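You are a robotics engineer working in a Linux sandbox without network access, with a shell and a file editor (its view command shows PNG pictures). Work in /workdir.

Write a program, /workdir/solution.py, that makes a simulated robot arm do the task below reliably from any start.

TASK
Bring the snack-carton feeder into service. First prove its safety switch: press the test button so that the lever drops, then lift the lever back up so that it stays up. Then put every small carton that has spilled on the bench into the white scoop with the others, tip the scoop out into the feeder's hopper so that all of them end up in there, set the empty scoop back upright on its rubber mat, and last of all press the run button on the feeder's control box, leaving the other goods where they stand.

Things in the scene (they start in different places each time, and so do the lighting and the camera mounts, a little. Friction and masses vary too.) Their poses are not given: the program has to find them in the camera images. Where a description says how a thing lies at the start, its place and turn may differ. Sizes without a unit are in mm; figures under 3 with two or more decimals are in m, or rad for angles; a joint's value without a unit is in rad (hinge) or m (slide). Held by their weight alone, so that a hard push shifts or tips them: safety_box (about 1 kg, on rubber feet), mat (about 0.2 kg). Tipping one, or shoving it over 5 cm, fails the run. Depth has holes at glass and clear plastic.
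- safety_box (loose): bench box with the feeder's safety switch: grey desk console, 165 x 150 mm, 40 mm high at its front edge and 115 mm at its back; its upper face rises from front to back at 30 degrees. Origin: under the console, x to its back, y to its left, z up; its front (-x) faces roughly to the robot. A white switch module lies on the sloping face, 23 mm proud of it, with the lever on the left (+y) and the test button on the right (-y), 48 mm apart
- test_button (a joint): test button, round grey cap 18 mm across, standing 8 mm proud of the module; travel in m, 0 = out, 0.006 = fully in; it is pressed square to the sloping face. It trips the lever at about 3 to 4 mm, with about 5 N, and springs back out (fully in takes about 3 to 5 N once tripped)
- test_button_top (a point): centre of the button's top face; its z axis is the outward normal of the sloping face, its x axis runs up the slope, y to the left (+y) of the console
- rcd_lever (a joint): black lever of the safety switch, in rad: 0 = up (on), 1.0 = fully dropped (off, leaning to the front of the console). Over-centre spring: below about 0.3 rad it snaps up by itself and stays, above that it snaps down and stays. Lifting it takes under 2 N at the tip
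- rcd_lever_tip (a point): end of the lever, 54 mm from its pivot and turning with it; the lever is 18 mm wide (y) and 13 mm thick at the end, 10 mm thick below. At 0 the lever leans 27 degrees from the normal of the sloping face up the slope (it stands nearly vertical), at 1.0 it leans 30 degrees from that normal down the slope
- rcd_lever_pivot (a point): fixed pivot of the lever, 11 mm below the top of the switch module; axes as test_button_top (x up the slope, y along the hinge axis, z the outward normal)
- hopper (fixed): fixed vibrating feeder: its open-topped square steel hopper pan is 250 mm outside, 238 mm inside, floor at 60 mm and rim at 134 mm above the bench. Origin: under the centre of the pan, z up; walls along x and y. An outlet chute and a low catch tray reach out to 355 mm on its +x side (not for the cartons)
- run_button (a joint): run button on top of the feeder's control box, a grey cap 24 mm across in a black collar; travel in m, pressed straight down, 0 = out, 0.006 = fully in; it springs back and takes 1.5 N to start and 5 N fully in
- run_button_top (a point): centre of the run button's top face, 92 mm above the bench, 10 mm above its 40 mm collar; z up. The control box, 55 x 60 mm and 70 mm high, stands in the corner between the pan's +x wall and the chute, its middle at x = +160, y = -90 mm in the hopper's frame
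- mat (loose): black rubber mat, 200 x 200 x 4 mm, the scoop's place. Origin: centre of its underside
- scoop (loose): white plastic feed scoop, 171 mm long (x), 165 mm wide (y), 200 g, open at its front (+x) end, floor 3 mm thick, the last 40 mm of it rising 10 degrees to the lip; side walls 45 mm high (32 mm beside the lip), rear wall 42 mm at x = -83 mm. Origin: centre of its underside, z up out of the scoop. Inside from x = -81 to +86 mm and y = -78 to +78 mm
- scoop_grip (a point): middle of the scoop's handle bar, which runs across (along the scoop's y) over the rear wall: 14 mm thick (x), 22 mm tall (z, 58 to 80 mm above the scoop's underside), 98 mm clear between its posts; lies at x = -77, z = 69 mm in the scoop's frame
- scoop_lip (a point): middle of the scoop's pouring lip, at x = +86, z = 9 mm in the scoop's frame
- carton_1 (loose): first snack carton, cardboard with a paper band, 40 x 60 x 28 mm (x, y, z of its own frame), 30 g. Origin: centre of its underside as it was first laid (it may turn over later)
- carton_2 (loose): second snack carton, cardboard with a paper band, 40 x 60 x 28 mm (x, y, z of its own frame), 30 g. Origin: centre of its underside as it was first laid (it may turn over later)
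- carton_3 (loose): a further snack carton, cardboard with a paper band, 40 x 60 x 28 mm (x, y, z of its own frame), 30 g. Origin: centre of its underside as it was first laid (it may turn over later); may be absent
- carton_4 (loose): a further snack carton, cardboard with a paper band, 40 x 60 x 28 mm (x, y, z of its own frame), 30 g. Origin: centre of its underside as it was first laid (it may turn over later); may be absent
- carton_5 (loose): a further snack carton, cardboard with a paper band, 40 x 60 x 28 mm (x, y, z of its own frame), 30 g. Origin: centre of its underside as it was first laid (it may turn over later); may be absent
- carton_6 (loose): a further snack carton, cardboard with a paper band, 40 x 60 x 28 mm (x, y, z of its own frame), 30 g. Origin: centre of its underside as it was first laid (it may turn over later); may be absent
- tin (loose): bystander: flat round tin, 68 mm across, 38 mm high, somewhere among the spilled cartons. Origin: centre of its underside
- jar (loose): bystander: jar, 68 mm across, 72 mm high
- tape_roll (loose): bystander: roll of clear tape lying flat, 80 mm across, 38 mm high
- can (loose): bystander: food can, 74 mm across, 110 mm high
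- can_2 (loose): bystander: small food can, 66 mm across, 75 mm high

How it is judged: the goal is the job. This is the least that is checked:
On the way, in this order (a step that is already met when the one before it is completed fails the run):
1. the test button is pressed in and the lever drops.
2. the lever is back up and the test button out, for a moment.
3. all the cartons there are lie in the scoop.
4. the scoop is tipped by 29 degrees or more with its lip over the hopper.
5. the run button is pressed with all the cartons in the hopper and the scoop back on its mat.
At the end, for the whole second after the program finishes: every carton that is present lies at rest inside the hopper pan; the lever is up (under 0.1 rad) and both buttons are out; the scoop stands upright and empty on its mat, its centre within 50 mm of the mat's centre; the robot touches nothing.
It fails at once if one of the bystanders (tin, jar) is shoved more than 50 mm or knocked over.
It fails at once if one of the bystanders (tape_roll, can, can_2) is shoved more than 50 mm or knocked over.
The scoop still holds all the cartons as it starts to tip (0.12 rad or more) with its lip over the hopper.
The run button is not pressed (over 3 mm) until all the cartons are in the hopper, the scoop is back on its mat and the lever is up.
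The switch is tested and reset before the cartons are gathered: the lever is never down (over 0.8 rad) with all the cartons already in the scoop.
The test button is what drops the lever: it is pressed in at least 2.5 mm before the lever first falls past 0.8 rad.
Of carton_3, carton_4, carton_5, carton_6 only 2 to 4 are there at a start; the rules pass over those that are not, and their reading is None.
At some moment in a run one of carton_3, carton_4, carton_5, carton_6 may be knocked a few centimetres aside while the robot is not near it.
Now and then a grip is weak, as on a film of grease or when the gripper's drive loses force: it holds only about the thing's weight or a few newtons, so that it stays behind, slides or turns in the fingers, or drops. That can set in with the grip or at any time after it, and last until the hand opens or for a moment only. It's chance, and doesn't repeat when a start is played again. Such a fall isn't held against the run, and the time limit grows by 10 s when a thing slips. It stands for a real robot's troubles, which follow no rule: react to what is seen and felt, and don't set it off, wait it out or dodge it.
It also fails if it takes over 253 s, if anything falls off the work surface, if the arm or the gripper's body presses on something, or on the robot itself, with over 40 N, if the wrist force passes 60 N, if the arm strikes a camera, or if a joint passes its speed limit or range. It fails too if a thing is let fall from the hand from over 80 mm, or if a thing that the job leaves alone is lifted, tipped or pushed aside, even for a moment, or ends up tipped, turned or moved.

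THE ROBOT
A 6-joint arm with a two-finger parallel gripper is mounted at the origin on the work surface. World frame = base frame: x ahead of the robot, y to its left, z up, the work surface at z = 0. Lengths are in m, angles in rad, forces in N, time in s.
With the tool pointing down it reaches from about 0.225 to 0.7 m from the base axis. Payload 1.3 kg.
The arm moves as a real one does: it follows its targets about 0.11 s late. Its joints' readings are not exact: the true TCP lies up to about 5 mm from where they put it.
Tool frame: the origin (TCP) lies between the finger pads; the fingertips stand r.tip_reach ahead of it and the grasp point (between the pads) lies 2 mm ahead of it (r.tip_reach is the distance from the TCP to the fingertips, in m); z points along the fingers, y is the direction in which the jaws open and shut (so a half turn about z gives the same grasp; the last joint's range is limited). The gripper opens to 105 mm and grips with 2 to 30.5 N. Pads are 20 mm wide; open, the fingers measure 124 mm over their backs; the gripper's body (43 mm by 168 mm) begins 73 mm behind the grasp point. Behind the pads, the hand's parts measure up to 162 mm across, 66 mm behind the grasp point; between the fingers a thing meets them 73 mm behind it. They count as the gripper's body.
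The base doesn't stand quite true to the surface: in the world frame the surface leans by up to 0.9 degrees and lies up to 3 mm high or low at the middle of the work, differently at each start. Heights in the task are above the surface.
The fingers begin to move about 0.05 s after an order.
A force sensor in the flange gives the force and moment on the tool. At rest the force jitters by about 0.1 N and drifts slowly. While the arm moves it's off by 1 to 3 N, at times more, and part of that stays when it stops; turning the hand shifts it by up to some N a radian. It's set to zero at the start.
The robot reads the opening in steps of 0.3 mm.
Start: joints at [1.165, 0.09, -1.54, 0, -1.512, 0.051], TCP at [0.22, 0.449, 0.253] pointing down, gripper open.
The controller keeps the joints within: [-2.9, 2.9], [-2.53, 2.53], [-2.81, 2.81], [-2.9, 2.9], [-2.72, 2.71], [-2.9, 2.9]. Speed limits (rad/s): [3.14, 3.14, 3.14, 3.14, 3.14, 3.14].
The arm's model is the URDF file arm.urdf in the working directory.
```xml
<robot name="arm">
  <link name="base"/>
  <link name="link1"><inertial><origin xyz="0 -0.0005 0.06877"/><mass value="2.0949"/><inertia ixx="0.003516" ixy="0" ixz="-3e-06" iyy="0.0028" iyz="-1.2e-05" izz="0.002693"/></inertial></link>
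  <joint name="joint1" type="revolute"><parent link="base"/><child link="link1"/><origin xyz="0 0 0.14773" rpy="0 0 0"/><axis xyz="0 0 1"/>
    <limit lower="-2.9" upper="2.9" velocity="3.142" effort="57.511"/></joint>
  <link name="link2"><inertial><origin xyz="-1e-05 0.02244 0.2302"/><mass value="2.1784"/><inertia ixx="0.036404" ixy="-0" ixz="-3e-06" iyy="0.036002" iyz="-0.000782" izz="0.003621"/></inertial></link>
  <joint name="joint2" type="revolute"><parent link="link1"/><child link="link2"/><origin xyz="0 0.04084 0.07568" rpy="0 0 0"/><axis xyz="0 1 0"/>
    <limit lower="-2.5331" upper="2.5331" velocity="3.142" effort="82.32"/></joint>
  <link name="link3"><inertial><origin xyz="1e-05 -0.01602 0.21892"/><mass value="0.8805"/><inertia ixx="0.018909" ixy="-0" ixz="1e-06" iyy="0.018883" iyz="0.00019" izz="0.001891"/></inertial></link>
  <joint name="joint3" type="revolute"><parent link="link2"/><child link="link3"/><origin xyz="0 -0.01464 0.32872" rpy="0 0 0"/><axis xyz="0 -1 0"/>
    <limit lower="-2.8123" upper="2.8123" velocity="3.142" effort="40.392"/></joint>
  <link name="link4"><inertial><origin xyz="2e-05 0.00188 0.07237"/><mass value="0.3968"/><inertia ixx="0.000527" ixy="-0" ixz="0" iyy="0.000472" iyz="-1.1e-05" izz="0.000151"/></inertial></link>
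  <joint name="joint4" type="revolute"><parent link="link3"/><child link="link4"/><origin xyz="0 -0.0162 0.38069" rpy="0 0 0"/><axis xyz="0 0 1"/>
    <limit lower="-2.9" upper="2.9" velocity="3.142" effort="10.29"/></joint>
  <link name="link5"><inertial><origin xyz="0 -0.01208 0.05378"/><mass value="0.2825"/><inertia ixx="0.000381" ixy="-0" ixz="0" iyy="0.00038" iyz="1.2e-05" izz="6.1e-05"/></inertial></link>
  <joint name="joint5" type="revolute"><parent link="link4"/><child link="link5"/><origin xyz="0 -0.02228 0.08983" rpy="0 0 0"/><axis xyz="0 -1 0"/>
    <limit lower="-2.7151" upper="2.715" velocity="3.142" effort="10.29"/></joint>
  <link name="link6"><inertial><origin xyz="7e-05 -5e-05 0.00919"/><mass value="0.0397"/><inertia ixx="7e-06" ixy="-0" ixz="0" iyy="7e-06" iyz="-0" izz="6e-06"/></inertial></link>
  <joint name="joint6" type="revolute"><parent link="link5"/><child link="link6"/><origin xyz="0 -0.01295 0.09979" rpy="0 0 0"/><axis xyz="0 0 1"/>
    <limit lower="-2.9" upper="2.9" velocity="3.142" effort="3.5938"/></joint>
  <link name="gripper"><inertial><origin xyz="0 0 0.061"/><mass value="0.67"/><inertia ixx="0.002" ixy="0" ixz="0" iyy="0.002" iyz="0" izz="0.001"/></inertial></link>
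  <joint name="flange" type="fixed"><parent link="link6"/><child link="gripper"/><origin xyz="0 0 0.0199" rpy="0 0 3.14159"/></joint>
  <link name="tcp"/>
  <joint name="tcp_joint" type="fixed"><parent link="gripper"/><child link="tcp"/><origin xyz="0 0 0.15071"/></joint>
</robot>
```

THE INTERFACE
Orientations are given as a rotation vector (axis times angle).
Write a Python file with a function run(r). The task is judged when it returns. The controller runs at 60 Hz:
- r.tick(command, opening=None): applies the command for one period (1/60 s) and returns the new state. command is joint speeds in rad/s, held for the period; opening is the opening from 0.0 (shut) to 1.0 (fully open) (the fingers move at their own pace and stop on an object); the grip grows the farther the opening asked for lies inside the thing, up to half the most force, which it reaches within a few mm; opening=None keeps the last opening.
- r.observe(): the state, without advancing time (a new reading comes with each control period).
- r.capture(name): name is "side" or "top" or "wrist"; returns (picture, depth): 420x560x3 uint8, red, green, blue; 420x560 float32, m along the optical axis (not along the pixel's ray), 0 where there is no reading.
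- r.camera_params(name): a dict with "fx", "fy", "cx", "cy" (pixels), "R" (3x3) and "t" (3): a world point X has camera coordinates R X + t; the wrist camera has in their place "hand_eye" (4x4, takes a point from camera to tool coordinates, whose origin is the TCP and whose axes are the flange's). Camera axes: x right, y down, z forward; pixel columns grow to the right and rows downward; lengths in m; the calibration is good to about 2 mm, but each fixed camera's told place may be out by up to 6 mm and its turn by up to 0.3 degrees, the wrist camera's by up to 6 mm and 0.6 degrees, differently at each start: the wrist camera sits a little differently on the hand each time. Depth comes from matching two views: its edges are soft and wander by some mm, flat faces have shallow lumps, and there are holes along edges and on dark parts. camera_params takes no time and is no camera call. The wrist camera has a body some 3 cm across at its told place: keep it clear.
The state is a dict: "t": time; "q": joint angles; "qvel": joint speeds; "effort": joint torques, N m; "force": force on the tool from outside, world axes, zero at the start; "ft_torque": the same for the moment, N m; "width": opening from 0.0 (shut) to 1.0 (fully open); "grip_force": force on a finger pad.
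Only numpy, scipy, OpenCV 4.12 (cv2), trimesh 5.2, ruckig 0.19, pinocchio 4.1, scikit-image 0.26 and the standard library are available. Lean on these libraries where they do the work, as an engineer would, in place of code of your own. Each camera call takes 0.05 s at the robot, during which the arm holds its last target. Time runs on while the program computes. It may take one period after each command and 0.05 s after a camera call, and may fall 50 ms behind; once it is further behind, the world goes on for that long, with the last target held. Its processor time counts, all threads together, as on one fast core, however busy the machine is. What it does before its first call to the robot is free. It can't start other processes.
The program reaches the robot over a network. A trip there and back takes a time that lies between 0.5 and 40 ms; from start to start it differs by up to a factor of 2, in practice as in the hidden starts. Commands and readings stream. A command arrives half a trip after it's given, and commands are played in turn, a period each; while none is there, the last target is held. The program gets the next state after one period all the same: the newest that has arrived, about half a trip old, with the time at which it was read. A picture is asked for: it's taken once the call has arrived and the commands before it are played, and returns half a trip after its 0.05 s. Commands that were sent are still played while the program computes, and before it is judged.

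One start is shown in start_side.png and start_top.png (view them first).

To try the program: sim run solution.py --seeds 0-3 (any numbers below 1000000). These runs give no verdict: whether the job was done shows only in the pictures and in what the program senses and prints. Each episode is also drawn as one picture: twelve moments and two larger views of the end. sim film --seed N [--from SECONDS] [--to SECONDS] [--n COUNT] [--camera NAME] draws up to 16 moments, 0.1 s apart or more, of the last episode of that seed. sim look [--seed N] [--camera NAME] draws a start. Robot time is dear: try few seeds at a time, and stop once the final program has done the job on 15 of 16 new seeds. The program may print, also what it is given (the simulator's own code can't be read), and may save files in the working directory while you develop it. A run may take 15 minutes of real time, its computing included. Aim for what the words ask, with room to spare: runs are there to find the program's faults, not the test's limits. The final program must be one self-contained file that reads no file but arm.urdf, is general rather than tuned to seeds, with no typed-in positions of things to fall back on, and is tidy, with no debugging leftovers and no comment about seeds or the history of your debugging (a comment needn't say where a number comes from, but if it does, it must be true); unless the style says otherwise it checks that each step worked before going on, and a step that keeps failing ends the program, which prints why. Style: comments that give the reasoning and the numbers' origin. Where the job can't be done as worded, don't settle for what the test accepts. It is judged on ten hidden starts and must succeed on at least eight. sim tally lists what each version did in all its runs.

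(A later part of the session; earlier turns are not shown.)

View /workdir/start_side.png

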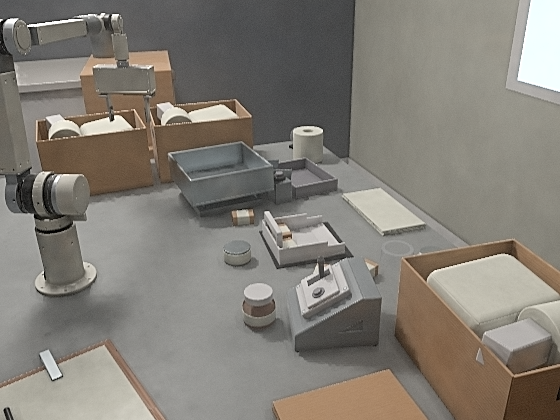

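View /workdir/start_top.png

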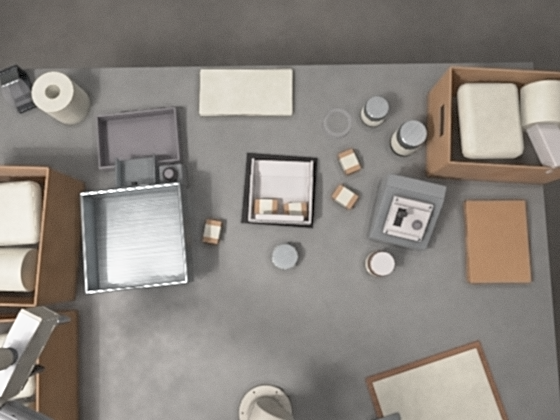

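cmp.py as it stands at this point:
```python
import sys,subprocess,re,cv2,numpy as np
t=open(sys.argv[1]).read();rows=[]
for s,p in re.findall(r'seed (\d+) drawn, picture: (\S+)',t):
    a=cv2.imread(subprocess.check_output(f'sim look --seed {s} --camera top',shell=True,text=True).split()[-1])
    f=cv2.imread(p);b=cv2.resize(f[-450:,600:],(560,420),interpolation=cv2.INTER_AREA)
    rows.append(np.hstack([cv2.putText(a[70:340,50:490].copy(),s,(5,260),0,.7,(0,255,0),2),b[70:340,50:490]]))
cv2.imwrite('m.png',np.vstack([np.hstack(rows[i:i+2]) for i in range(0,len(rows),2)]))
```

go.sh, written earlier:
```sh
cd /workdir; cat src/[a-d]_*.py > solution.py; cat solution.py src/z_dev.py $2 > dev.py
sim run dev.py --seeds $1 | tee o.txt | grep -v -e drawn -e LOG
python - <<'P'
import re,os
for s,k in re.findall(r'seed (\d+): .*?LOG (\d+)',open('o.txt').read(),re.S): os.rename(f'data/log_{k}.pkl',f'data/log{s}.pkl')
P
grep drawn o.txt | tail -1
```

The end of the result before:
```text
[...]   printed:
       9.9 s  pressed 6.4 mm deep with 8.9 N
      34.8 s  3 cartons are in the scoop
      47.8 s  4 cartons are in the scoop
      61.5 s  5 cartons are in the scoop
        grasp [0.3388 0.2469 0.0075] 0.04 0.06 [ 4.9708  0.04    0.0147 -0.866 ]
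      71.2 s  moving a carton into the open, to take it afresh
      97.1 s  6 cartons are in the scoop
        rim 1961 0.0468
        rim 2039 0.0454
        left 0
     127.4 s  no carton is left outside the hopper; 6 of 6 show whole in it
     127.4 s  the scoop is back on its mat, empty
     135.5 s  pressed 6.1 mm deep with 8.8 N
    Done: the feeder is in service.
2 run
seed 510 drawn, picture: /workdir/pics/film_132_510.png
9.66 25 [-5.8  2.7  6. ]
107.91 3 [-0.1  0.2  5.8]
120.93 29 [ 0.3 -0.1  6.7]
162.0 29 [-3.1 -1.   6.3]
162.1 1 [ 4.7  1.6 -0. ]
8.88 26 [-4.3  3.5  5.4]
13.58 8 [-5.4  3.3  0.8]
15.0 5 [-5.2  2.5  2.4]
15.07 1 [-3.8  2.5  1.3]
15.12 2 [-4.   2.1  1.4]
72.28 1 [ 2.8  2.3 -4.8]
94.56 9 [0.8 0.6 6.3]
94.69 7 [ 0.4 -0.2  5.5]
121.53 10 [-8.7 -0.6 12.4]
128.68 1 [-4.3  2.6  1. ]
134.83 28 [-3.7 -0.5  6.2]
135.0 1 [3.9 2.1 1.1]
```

```bash
cd /workdir; sim run solution.py --seeds 600-615 > f7.txt; cat f7.txt | grep -v -e drawn -e lever -e printed -e 'back on' | sed 's/(forces.*limit)//'; python cmp.py f7.txt
```

View /workdir/m.png

```text
seed 600: ran (115.22 s, 3.58 s of it while the program computed)
  peaks : {'wrist_N': 10.08, 'joint_speed': 0.73}
      10.5 s  pressed 6.7 mm deep with 7.6 N
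      27.9 s  moving a carton into the open, to take it afresh
      46.5 s  3 cartons are in the scoop
      59.6 s  4 cartons are in the scoop
      72.3 s  5 cartons are in the scoop
     105.9 s  no carton is left outside the hopper; 5 of 5 show whole in it
     113.3 s  pressed 6.2 mm deep with 8.5 N
    Done: the feeder is in service.
seed 601: ran (99.79 s, 3.4 s of it while the program computed)
  peaks : {'wrist_N': 11.29, 'joint_speed': 0.72}
      10.3 s  pressed 7.2 mm deep with 7.7 N
      34.3 s  3 cartons are in the scoop
      40.5 s  moving a carton into the open, to take it afresh
      58.6 s  4 cartons are in the scoop
      89.6 s  no carton is left outside the hopper; 4 of 4 show whole in it
      97.9 s  pressed 6.2 mm deep with 9.0 N
    Done: the feeder is in service.
seed 602: ran (114.79 s, 4.41 s of it while the program computed)
  peaks : {'wrist_N': 10.63, 'joint_speed': 0.71}
      10.5 s  pressed 7.2 mm deep with 8.3 N
      35.0 s  3 cartons are in the scoop
      47.1 s  4 cartons are in the scoop
      61.0 s  5 cartons are in the scoop
      74.1 s  6 cartons are in the scoop
     105.2 s  no carton is left outside the hopper; 6 of 6 show whole in it
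     112.9 s  pressed 6.7 mm deep with 8.9 N
    Done: the feeder is in service.
seed 603: ran (104.24 s, 3.67 s of it while the program computed)
  peaks : {'wrist_N': 11.03, 'joint_speed': 0.73}
      11.0 s  pressed 8.6 mm deep with 8.1 N
      35.1 s  3 cartons are in the scoop
      46.9 s  4 cartons are in the scoop
      60.4 s  5 cartons are in the scoop
      94.9 s  no carton is left outside the hopper; 5 of 5 show whole in it
     102.3 s  pressed 6.4 mm deep with 8.8 N
    Done: the feeder is in service.
seed 604: ran (88.43 s, 2.61 s of it while the program computed)
  peaks : {'wrist_N': 9.56, 'joint_speed': 0.73}
      10.2 s  pressed 7.4 mm deep with 7.9 N
      34.1 s  3 cartons are in the scoop
      46.8 s  4 cartons are in the scoop
      79.7 s  no carton is left outside the hopper; 4 of 4 show whole in it
      86.5 s  pressed 5.3 mm deep with 9.0 N
    Done: the feeder is in service.
seed 605: ran (127.47 s, 6.09 s of it while the program computed)
  peaks : {'wrist_N': 10.78, 'joint_speed': 0.73}
      10.1 s  pressed 6.5 mm deep with 10.4 N
      34.8 s  3 cartons are in the scoop
      47.2 s  4 cartons are in the scoop
      53.5 s  the carton slipped out of the fingers
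      56.2 s  4 cartons are in the scoop
      71.9 s  5 cartons are in the scoop
      85.2 s  6 cartons are in the scoop
     118.1 s  no carton is left outside the hopper; 6 of 6 show whole in it
     125.6 s  pressed 6.4 mm deep with 8.7 N
    Done: the feeder is in service.
seed 606: ran (22.02 s, 0.61 s of it while the program computed)
  peaks : {'wrist_N': 8.46, 'joint_speed': 0.6}
      10.3 s  pressed 8.8 mm deep with 7.7 N
    Stopped: what the wrist camera sees has not the size of the scoop's handle.
seed 607: ran (101.42 s, 3.52 s of it while the program computed)
  peaks : {'wrist_N': 11.21, 'joint_speed': 0.71}
      11.0 s  pressed 9.0 mm deep with 7.9 N
      36.0 s  3 cartons are in the scoop
      48.5 s  4 cartons are in the scoop
      58.3 s  the grip on the scoop is not holding
      92.4 s  no carton is left outside the hopper; 4 of 4 show whole in it
      99.5 s  pressed 6.7 mm deep with 9.5 N
    Done: the feeder is in service.
seed 608: ran (104.81 s, 3.54 s of it while the program computed)
  peaks : {'wrist_N': 8.83, 'joint_speed': 0.73}
      10.3 s  pressed 7.3 mm deep with 7.6 N
      35.3 s  3 cartons are in the scoop
      47.9 s  4 cartons are in the scoop
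      61.7 s  5 cartons are in the scoop
      95.8 s  no carton is left outside the hopper; 5 of 5 show whole in it
     102.9 s  pressed 6.8 mm deep with 8.3 N
    Done: the feeder is in service.
seed 609: ran (136.95 s, 5.13 s of it while the program computed)
  peaks : {'wrist_N': 12.31, 'joint_speed': 0.73}
       9.9 s  pressed 5.8 mm deep with 11.7 N
      33.5 s  3 cartons are in the scoop
      40.1 s  moving a carton into the open, to take it afresh
      51.5 s  the carton slipped out of the fingers
      54.3 s  3 cartons are in the scoop
      69.9 s  4 cartons are in the scoop
      75.6 s  the carton slipped out of the fingers
      78.2 s  4 cartons are in the scoop
      94.2 s  5 cartons are in the scoop
     127.7 s  no carton is left outside the hopper; 5 of 5 show whole in it
     135.0 s  pressed 5.5 mm deep with 8.8 N
    Done: the feeder is in service.
seed 610: ran (88.28 s, 2.57 s of it while the program computed)
  peaks : {'wrist_N': 13.1, 'joint_speed': 0.71}
      10.0 s  pressed 6.6 mm deep with 12.8 N
      34.5 s  3 cartons are in the scoop
      46.9 s  4 cartons are in the scoop
      79.0 s  no carton is left outside the hopper; 4 of 4 show whole in it
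      86.4 s  pressed 6.3 mm deep with 8.7 N
    Done: the feeder is in service.
seed 611: ran (113.97 s, 4.11 s of it while the program computed)
  peaks : {'wrist_N': 8.35, 'joint_speed': 0.71}
      10.3 s  pressed 8.6 mm deep with 8.0 N
      35.0 s  3 cartons are in the scoop
      47.6 s  4 cartons are in the scoop
      60.4 s  5 cartons are in the scoop
      74.0 s  6 cartons are in the scoop
     104.5 s  no carton is left outside the hopper; 6 of 6 show whole in it
     112.0 s  pressed 6.3 mm deep with 8.6 N
    Done: the feeder is in service.
seed 612: ran (108.41 s, 3.85 s of it while the program computed)
  peaks : {'wrist_N': 10.83, 'joint_speed': 0.71}
      10.5 s  pressed 7.6 mm deep with 8.1 N
      28.1 s  moving a carton into the open, to take it afresh
      44.7 s  3 cartons are in the scoop
      51.2 s  moving a carton into the open, to take it afresh
      69.0 s  4 cartons are in the scoop
      99.2 s  no carton is left outside the hopper; 4 of 4 show whole in it
     106.5 s  pressed 6.6 mm deep with 8.9 N
    Done: the feeder is in service.
seed 613: ran (89.54 s, 2.59 s of it while the program computed)
  peaks : {'wrist_N': 10.69, 'joint_speed': 0.73}
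      10.6 s  pressed 5.9 mm deep with 8.6 N
      34.8 s  3 cartons are in the scoop
      47.4 s  4 cartons are in the scoop
      80.3 s  no carton is left outside the hopper; 4 of 4 show whole in it
      87.6 s  pressed 5.6 mm deep with 8.6 N
    Done: the feeder is in service.
seed 614: ran (96.87 s, 3.44 s of it while the program computed)
  peaks : {'wrist_N': 12.16, 'joint_speed': 0.71}
      10.5 s  pressed 6.3 mm deep with 10.9 N
      29.1 s  the carton slipped out of the fingers
      31.5 s  2 cartons are in the scoop
      45.4 s  3 cartons are in the scoop
      57.8 s  4 cartons are in the scoop
      87.6 s  no carton is left outside the hopper; 4 of 4 show whole in it
      95.0 s  pressed 6.1 mm deep with 8.8 N
    Done: the feeder is in service.
seed 615: ran (115.11 s, 3.83 s of it while the program computed)
  peaks : {'wrist_N': 10.37, 'joint_speed': 0.73}
      10.4 s  pressed 8.8 mm deep with 7.8 N
      34.7 s  3 cartons are in the scoop
      41.5 s  moving a carton into the open, to take it afresh
      59.0 s  4 cartons are in the scoop
      71.4 s  5 cartons are in the scoop
     105.9 s  no carton is left outside the hopper; 5 of 5 show whole in it
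     113.2 s  pressed 7.1 mm deep with 9.2 N
    Done: the feeder is in service.
16 run
```

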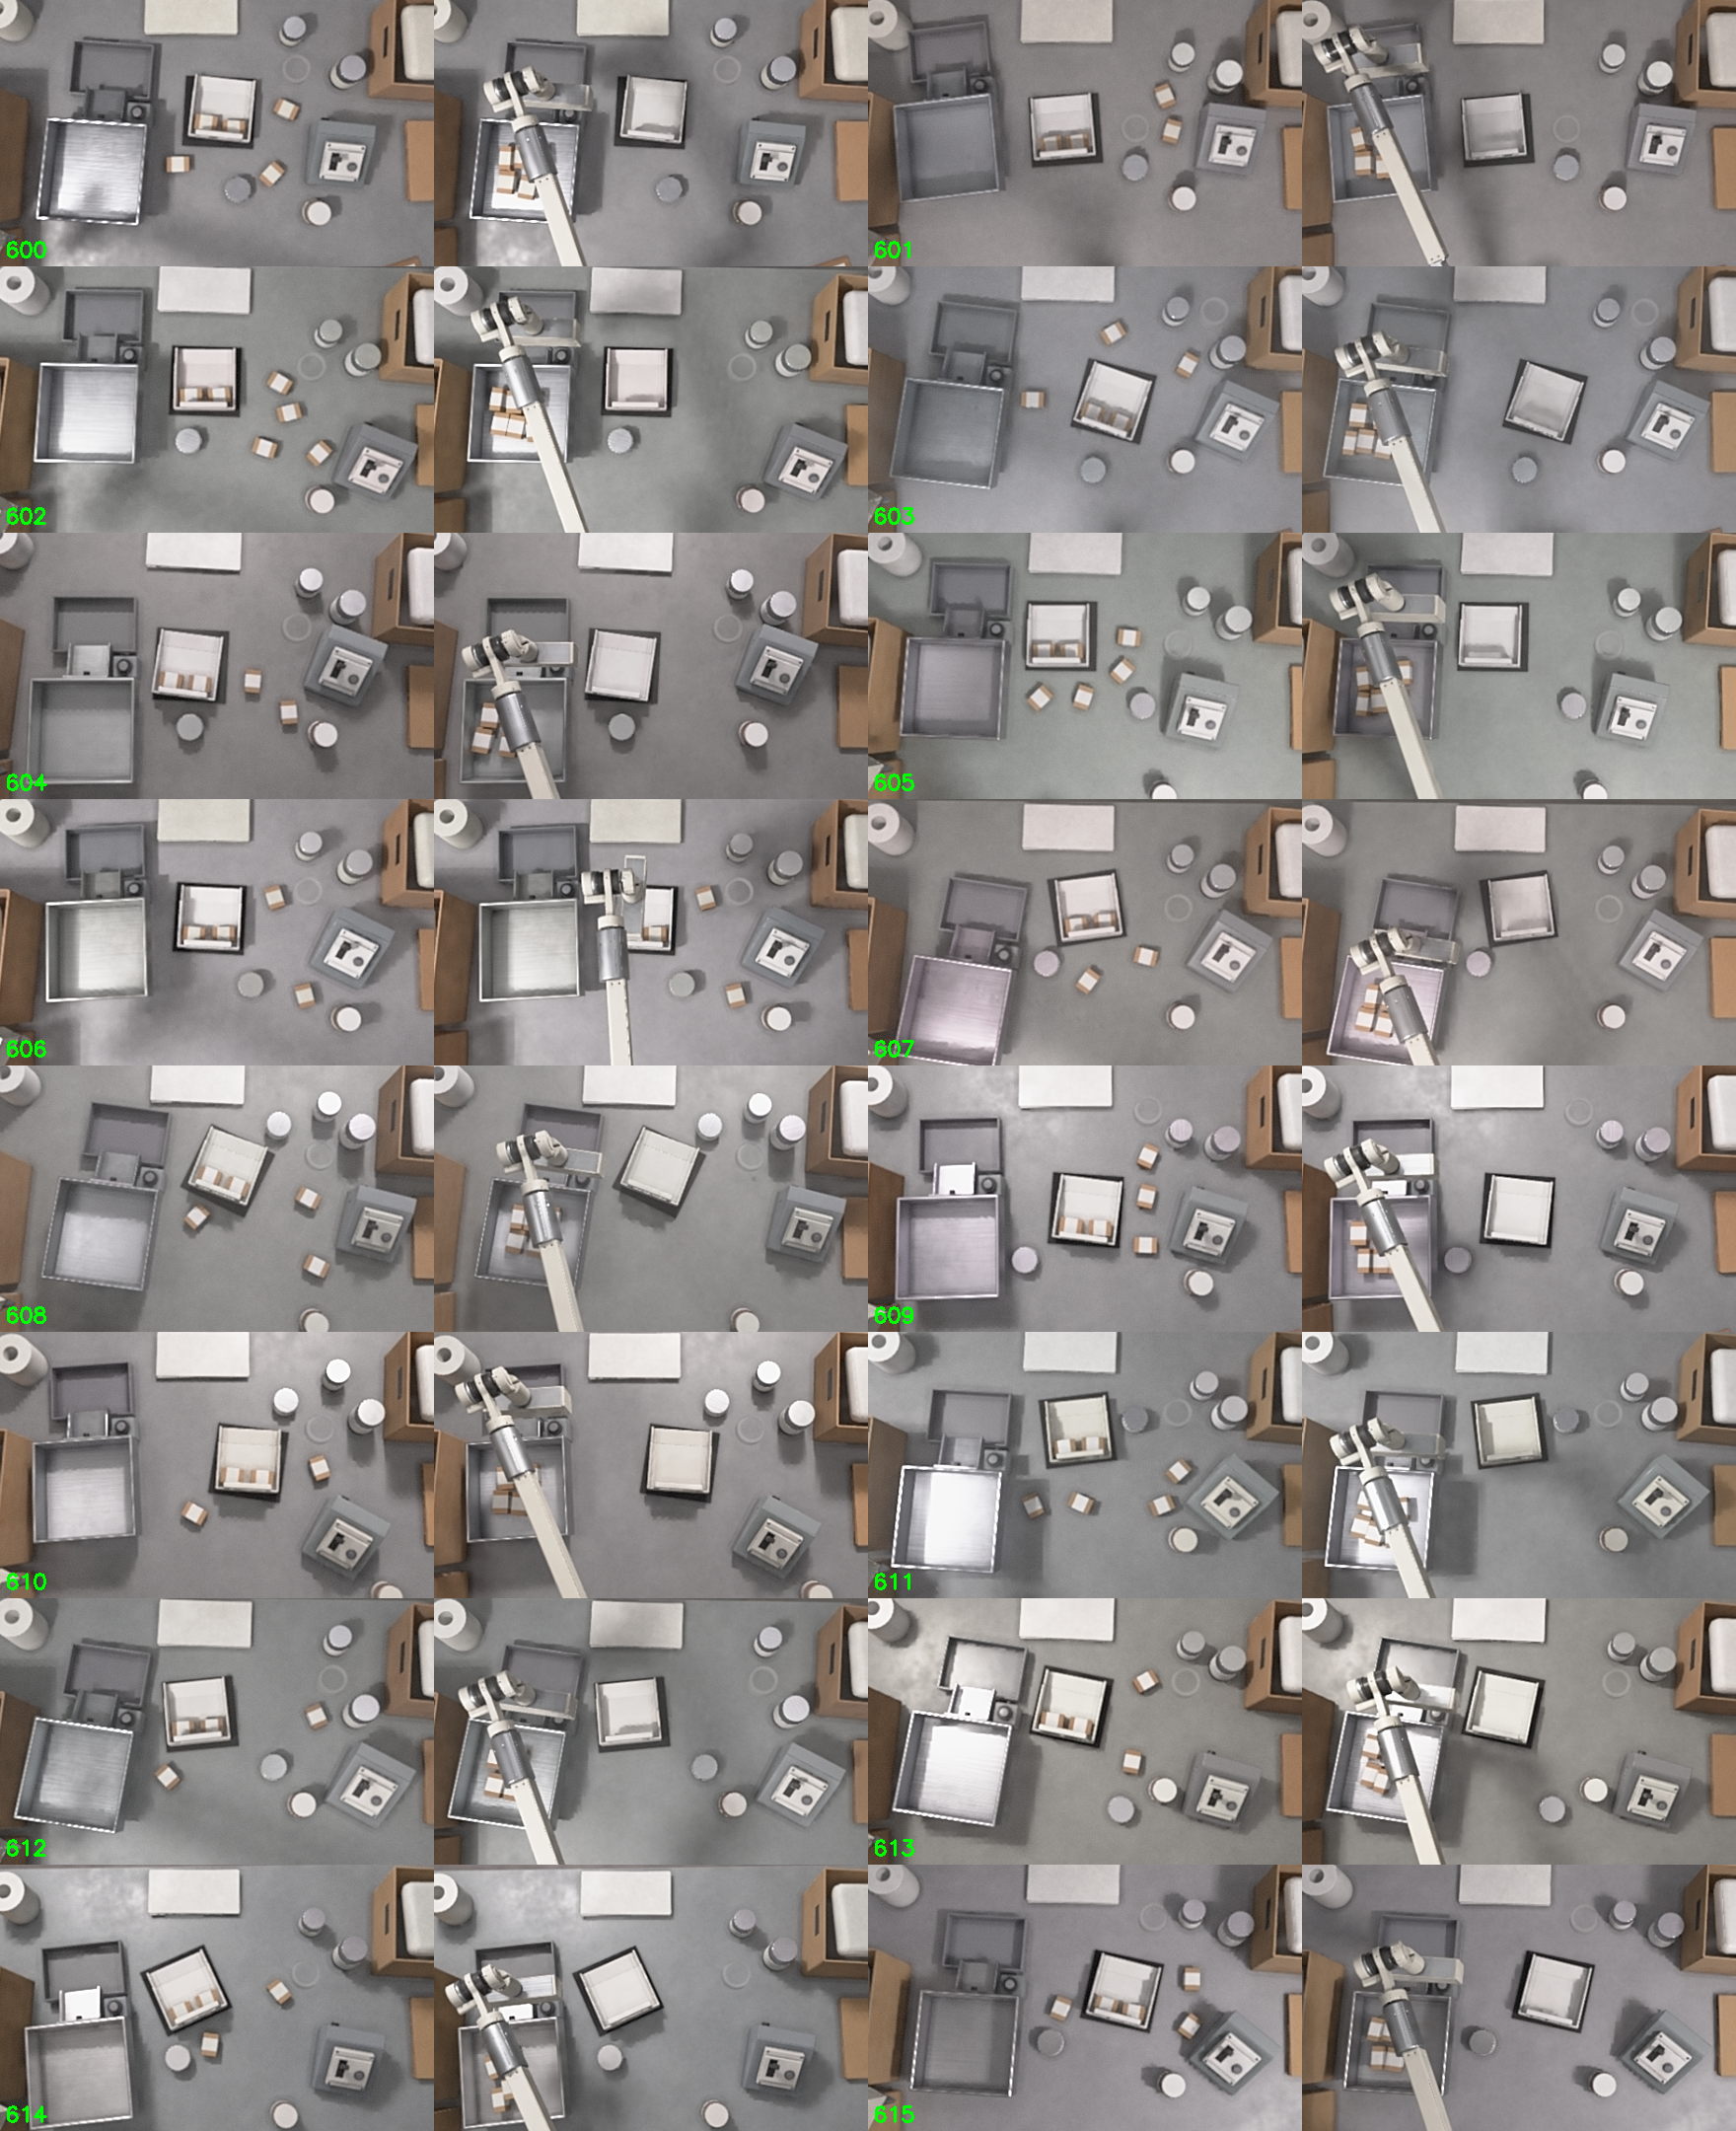

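```bash
cd /workdir; sim tally | tail -30; cat go.sh; grep -n "def locate_scoop" -A75 solution.py; grep -n "def level_face" -A50 solution.py
```

```text
versions 1-10: 52 runs
version 11, dev.py: 4 runs, on seeds 0-3; peak wrist force 28 N, highest fall 129 mm, largest shift of a thing to be left alone 0 mm
version 12, dev.py: 3 runs, on seeds 0,2-3; peak wrist force 22 N, highest fall 142 mm, largest shift of a thing to be left alone 0 mm
version 13, solution.py: 8 runs, on seeds 100-107; peak wrist force 18 N, highest fall 24 mm, largest shift of a thing to be left alone 2 mm
version 14, dev.py: 1 runs, on seeds 107; peak wrist force 20 N, highest fall 19 mm, largest shift of a thing to be left alone 0 mm
version 15, solution.py: 8 runs, on seeds 200-207; peak wrist force 14 N, highest fall 20 mm, largest shift of a thing to be left alone 0 mm
version 16, solution.py: 16 runs, on seeds 300-315; peak wrist force 12 N, highest fall 19 mm, largest shift of a thing to be left alone 0 mm
version 17, solution.py: 3 runs, on seeds 307,310,313; peak wrist force 11 N, highest fall 16 mm, largest shift of a thing to be left alone 0 mm
version 18, solution.py: 16 runs, on seeds 400-415; peak wrist force 21 N, highest fall 24 mm, largest shift of a thing to be left alone 0 mm
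version 19, solution.py: 17 runs, on seeds 414,500-515; peak wrist force 20 N, highest fall 31 mm, largest shift of a thing to be left alone 1 mm
version 20, dev.py: 2 runs, on seeds 503,510; peak wrist force 11 N, highest fall 25 mm, largest shift of a thing to be left alone 0 mm
version 21, dev.py: 2 runs, on seeds 503,510; peak wrist force 14 N, highest fall 17 mm, largest shift of a thing to be left alone 0 mm
version 22, solution.py as it stands: 16 runs, on seeds 600-615; peak wrist force 13 N, highest fall 22 mm, largest shift of a thing to be left alone 0 mm
cd /workdir; cat src/[a-d]_*.py > solution.py; cat solution.py src/z_dev.py $2 > dev.py
sim run dev.py --seeds $1 | tee o.txt | grep -v -e drawn -e LOG
python - <<'P'
import re,os
for s,k in re.findall(r'seed (\d+): .*?LOG (\d+)',open('o.txt').read(),re.S): os.rename(f'data/log_{k}.pkl',f'data/log{s}.pkl')
P
grep drawn o.txt | tail -1
543:def locate_scoop(view, guess):
544-    """Pose of the upright scoop: its bar gives the place, its long walls the turn."""
545-    bar = level_face(view, guess @ shift(-0.077, 0, 0.080), box(-35, 35, -100, 100, -12, 16),
546-                     (0.014, 0.120), "scoop's handle")
547-    pose = bar @ shift(0.077, 0, -0.080)
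548-    points = to_local(pose, view.points[view.valid])
549-    rims = within(np.abs(points), box(0, 60, 70, 92, 40, 48)) | within(points, box(-90, -64, -65, 65, 77, 84))
550-    # Unless both side walls have their rims at the right height, it is not standing flat.
551-    if min(within(points * [1, side, 1], box(0, 50, 70, 92, 36, 52)).sum() for side in (-1, 1)) < 15:
552-        raise StepFailed("the scoop does not stand flat")
553-    return fit_flat(to_world(pose, points[rims]), SCOOP, pose)[0]
554-
555-
556-class ScoopTracker:
557-    """Finds the scoop in any attitude, as what stands out over the scene without it."""
558-
559-    def __init__(self, relief, scoop, hopper):
560-        self.relief, self.hopper = relief, hopper
561-        surface = np.dstack([relief.places, relief.heights])
562-        footprint = within(to_local(scoop, surface), box(-105, 105, -105, 105, -50, 150))
563-        # Grown by 15 mm, since the two cameras may disagree by about that much.
564-        self.scenery = ndimage.maximum_filter(np.where(footprint, 0.004, relief.heights), 7)
565-        axes = [[np.linspace(c - h, c + h, int(2 * h / 0.007) + 2) for c, h in zip(*part)] for part in SCOOP]
566-        self.model = np.array([p for part in axes for p in itertools.product(*part)])
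567-
568-    def candidates(self, view, close_up=True):
569-        """The points that are neither scenery, nor a carton, nor the smear behind an edge."""
570-        solid = view.facing(unit(view.camera[:3, 3] - view.points), 0.3)
571-        points = thin_out(view.points[solid], 0.005)
572-        heights = self.relief.above_bench(points)
573-        # The wrist camera knows the pan well enough to need no such margin inside it.
574-        in_pan = close_up & within(to_local(self.hopper, points), box(-114, 114, -114, 114, 68, 300))
575-        points = points[in_pan | (heights > self.scenery[self.relief.cells(points)] + 0.008)]
576-        # All of a carton's band lies within 20 mm of its brown ends.
577-        cardboard = cKDTree(view.points[solid & view.brown][::3])
578-        return points[np.isinf(cardboard.query(points, distance_upper_bound=0.020)[0])]
579-
580-    def fit(self, view, points, guesses):
581-        """The best pose that any of the guesses leads to, or None if none is convincing."""
582-        if len(points) < 60:
583-            return None
584-        points = points[::len(points) // 300 + 1]
585-
586-        def moved(T, p):
587-            return T @ pin.exp6(p).homogeneous
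588-
589-        def polished(T):
590-            return moved(T, least_squares(lambda p: box_distance(to_local(moved(T, p), points), SCOOP), np.zeros(6),
591-                                          loss="cauchy", f_scale=0.002, x_scale=[0.01] * 3 + [0.1] * 3, max_nfev=15).x)
592-
593-        def merit(T):
594-            """The share of the points explained, less a fine for parts that the camera sees through."""
595-            model = to_world(T, self.model)
596-            seen = cv2.remap(view.depth, view.pixels(model)[None].astype(np.float32), None, cv2.INTER_NEAREST)[0]
597-            return (np.mean(np.abs(box_distance(to_local(T, points), SCOOP)) < 0.004)
598-                    - 2 * np.mean(seen > to_local(view.camera, model)[:, 2] + 0.015))
599-
600-        rough = [np.linalg.inv(icp(points, self.model, np.linalg.inv(T), threshold=1e-8,
601-                                   reflection=False, scale=False)[0]) for T in guesses]
602-        best = max(map(polished, sorted(rough + guesses, key=merit)[-5:]), key=merit)
603-        return best if merit(best) > 0.55 else None
604-
605-    def in_hand(self, view, grip):
606-        """Pose of the held scoop, which may have swung about its bar at `grip`."""
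607-        points = self.candidates(view)
608-        points = points[within(to_local(grip, points), box(-80, 190, -100, 100, -200, 50))]
609-        return self.fit(view, points, [grip @ turn("y", swing) @ np.linalg.inv(GRIP) for swing in (0, 0.4, 0.8, 1.2)])
610-
611-    def roughly(self, top_view):
612-        """The thickest cluster of candidates in a top view."""
613-        points = self.candidates(top_view, close_up=False)
614-        points = points[within(points, box(150, 850, -550, 550, -20, 260))]
615-        if len(points) < 20:
616-            raise StepFailed("the scoop is nowhere to be seen")
617-        return points[max(cKDTree(points).query_ball_point(points, 0.12), key=len)]
618-
512:def level_face(view, guess, region, size, name):
513-    """Pose of a flat face of known size that lies parallel to the xy plane of `guess`."""
514-    points = to_local(guess, view.points[view.facing(guess[:3, 2], 0.85)])
515-    points = points[within(points, region)]
516-    if len(points) < 40:
517-        raise StepFailed(f"the wrist camera does not see the {name}")
518-    # The face is the 4 mm slice that holds the most points.
519-    heights = np.sort(points[:, 2])
520-    low = heights[np.argmax(np.searchsorted(heights, heights + 0.004) - np.arange(len(heights)))]
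521-    points = points[np.abs(points[:, 2] - low - 0.002) < 0.003]
522-    yaws = np.radians(np.arange(-20, 20.1, 0.5))
523-    spans = np.array([np.percentile(to_local(turn("z", yaw), points)[:, :2], [1, 99], axis=0) for yaw in yaws])
524-    best = np.argmin(np.prod(spans[:, 1] - spans[:, 0], axis=1))
525-    # Soft edges take about 2 mm off each side.
526-    if np.abs(spans[best, 1] - spans[best, 0] + 0.004 - size).max() > 0.009:
527-        raise StepFailed(f"what the wrist camera sees has not the size of the {name}")
528-    return guess @ turn("z", yaws[best]) @ shift(*spans[best].mean(axis=0), np.median(points[:, 2]))
529-
530-
531-def locate_hopper(view, guess):
532-    points = to_local(guess, view.points[view.valid])
533-    floor = points[within(points, box(-90, 90, -90, 90, 40, 80))]
534-    walls = points[within(points, box(-145, 145, -145, 145, 110, 128))]
535-    if min(len(floor), len(walls)) > 500:
536-        pose, share = fit_flat(to_world(guess, thin_out(walls, 0.004)), HOPPER_PAN,
537-                               guess @ shift(z=np.median(floor[:, 2]) - HOPPER_FLOOR))
538-        if share > 0.5:
539-            return pose
540-    raise StepFailed("the wrist camera does not see the hopper's pan")
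541-
542-
543-def locate_scoop(view, guess):
544-    """Pose of the upright scoop: its bar gives the place, its long walls the turn."""
545-    bar = level_face(view, guess @ shift(-0.077, 0, 0.080), box(-35, 35, -100, 100, -12, 16),
546-                     (0.014, 0.120), "scoop's handle")
547-    pose = bar @ shift(0.077, 0, -0.080)
548-    points = to_local(pose, view.points[view.valid])
549-    rims = within(np.abs(points), box(0, 60, 70, 92, 40, 48)) | within(points, box(-90, -64, -65, 65, 77, 84))
550-    # Unless both side walls have their rims at the right height, it is not standing flat.
551-    if min(within(points * [1, side, 1], box(0, 50, 70, 92, 36, 52)).sum() for side in (-1, 1)) < 15:
552-        raise StepFailed("the scoop does not stand flat")
553-    return fit_flat(to_world(pose, points[rims]), SCOOP, pose)[0]
554-
555-
556-class ScoopTracker:
557-    """Finds the scoop in any attitude, as what stands out over the scene without it."""
558-
559-    def __init__(self, relief, scoop, hopper):
560-        self.relief, self.hopper = relief, hopper
561-        surface = np.dstack([relief.places, relief.heights])
562-        footprint = within(to_local(scoop, surface), box(-105, 105, -105, 105, -50, 150))
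```

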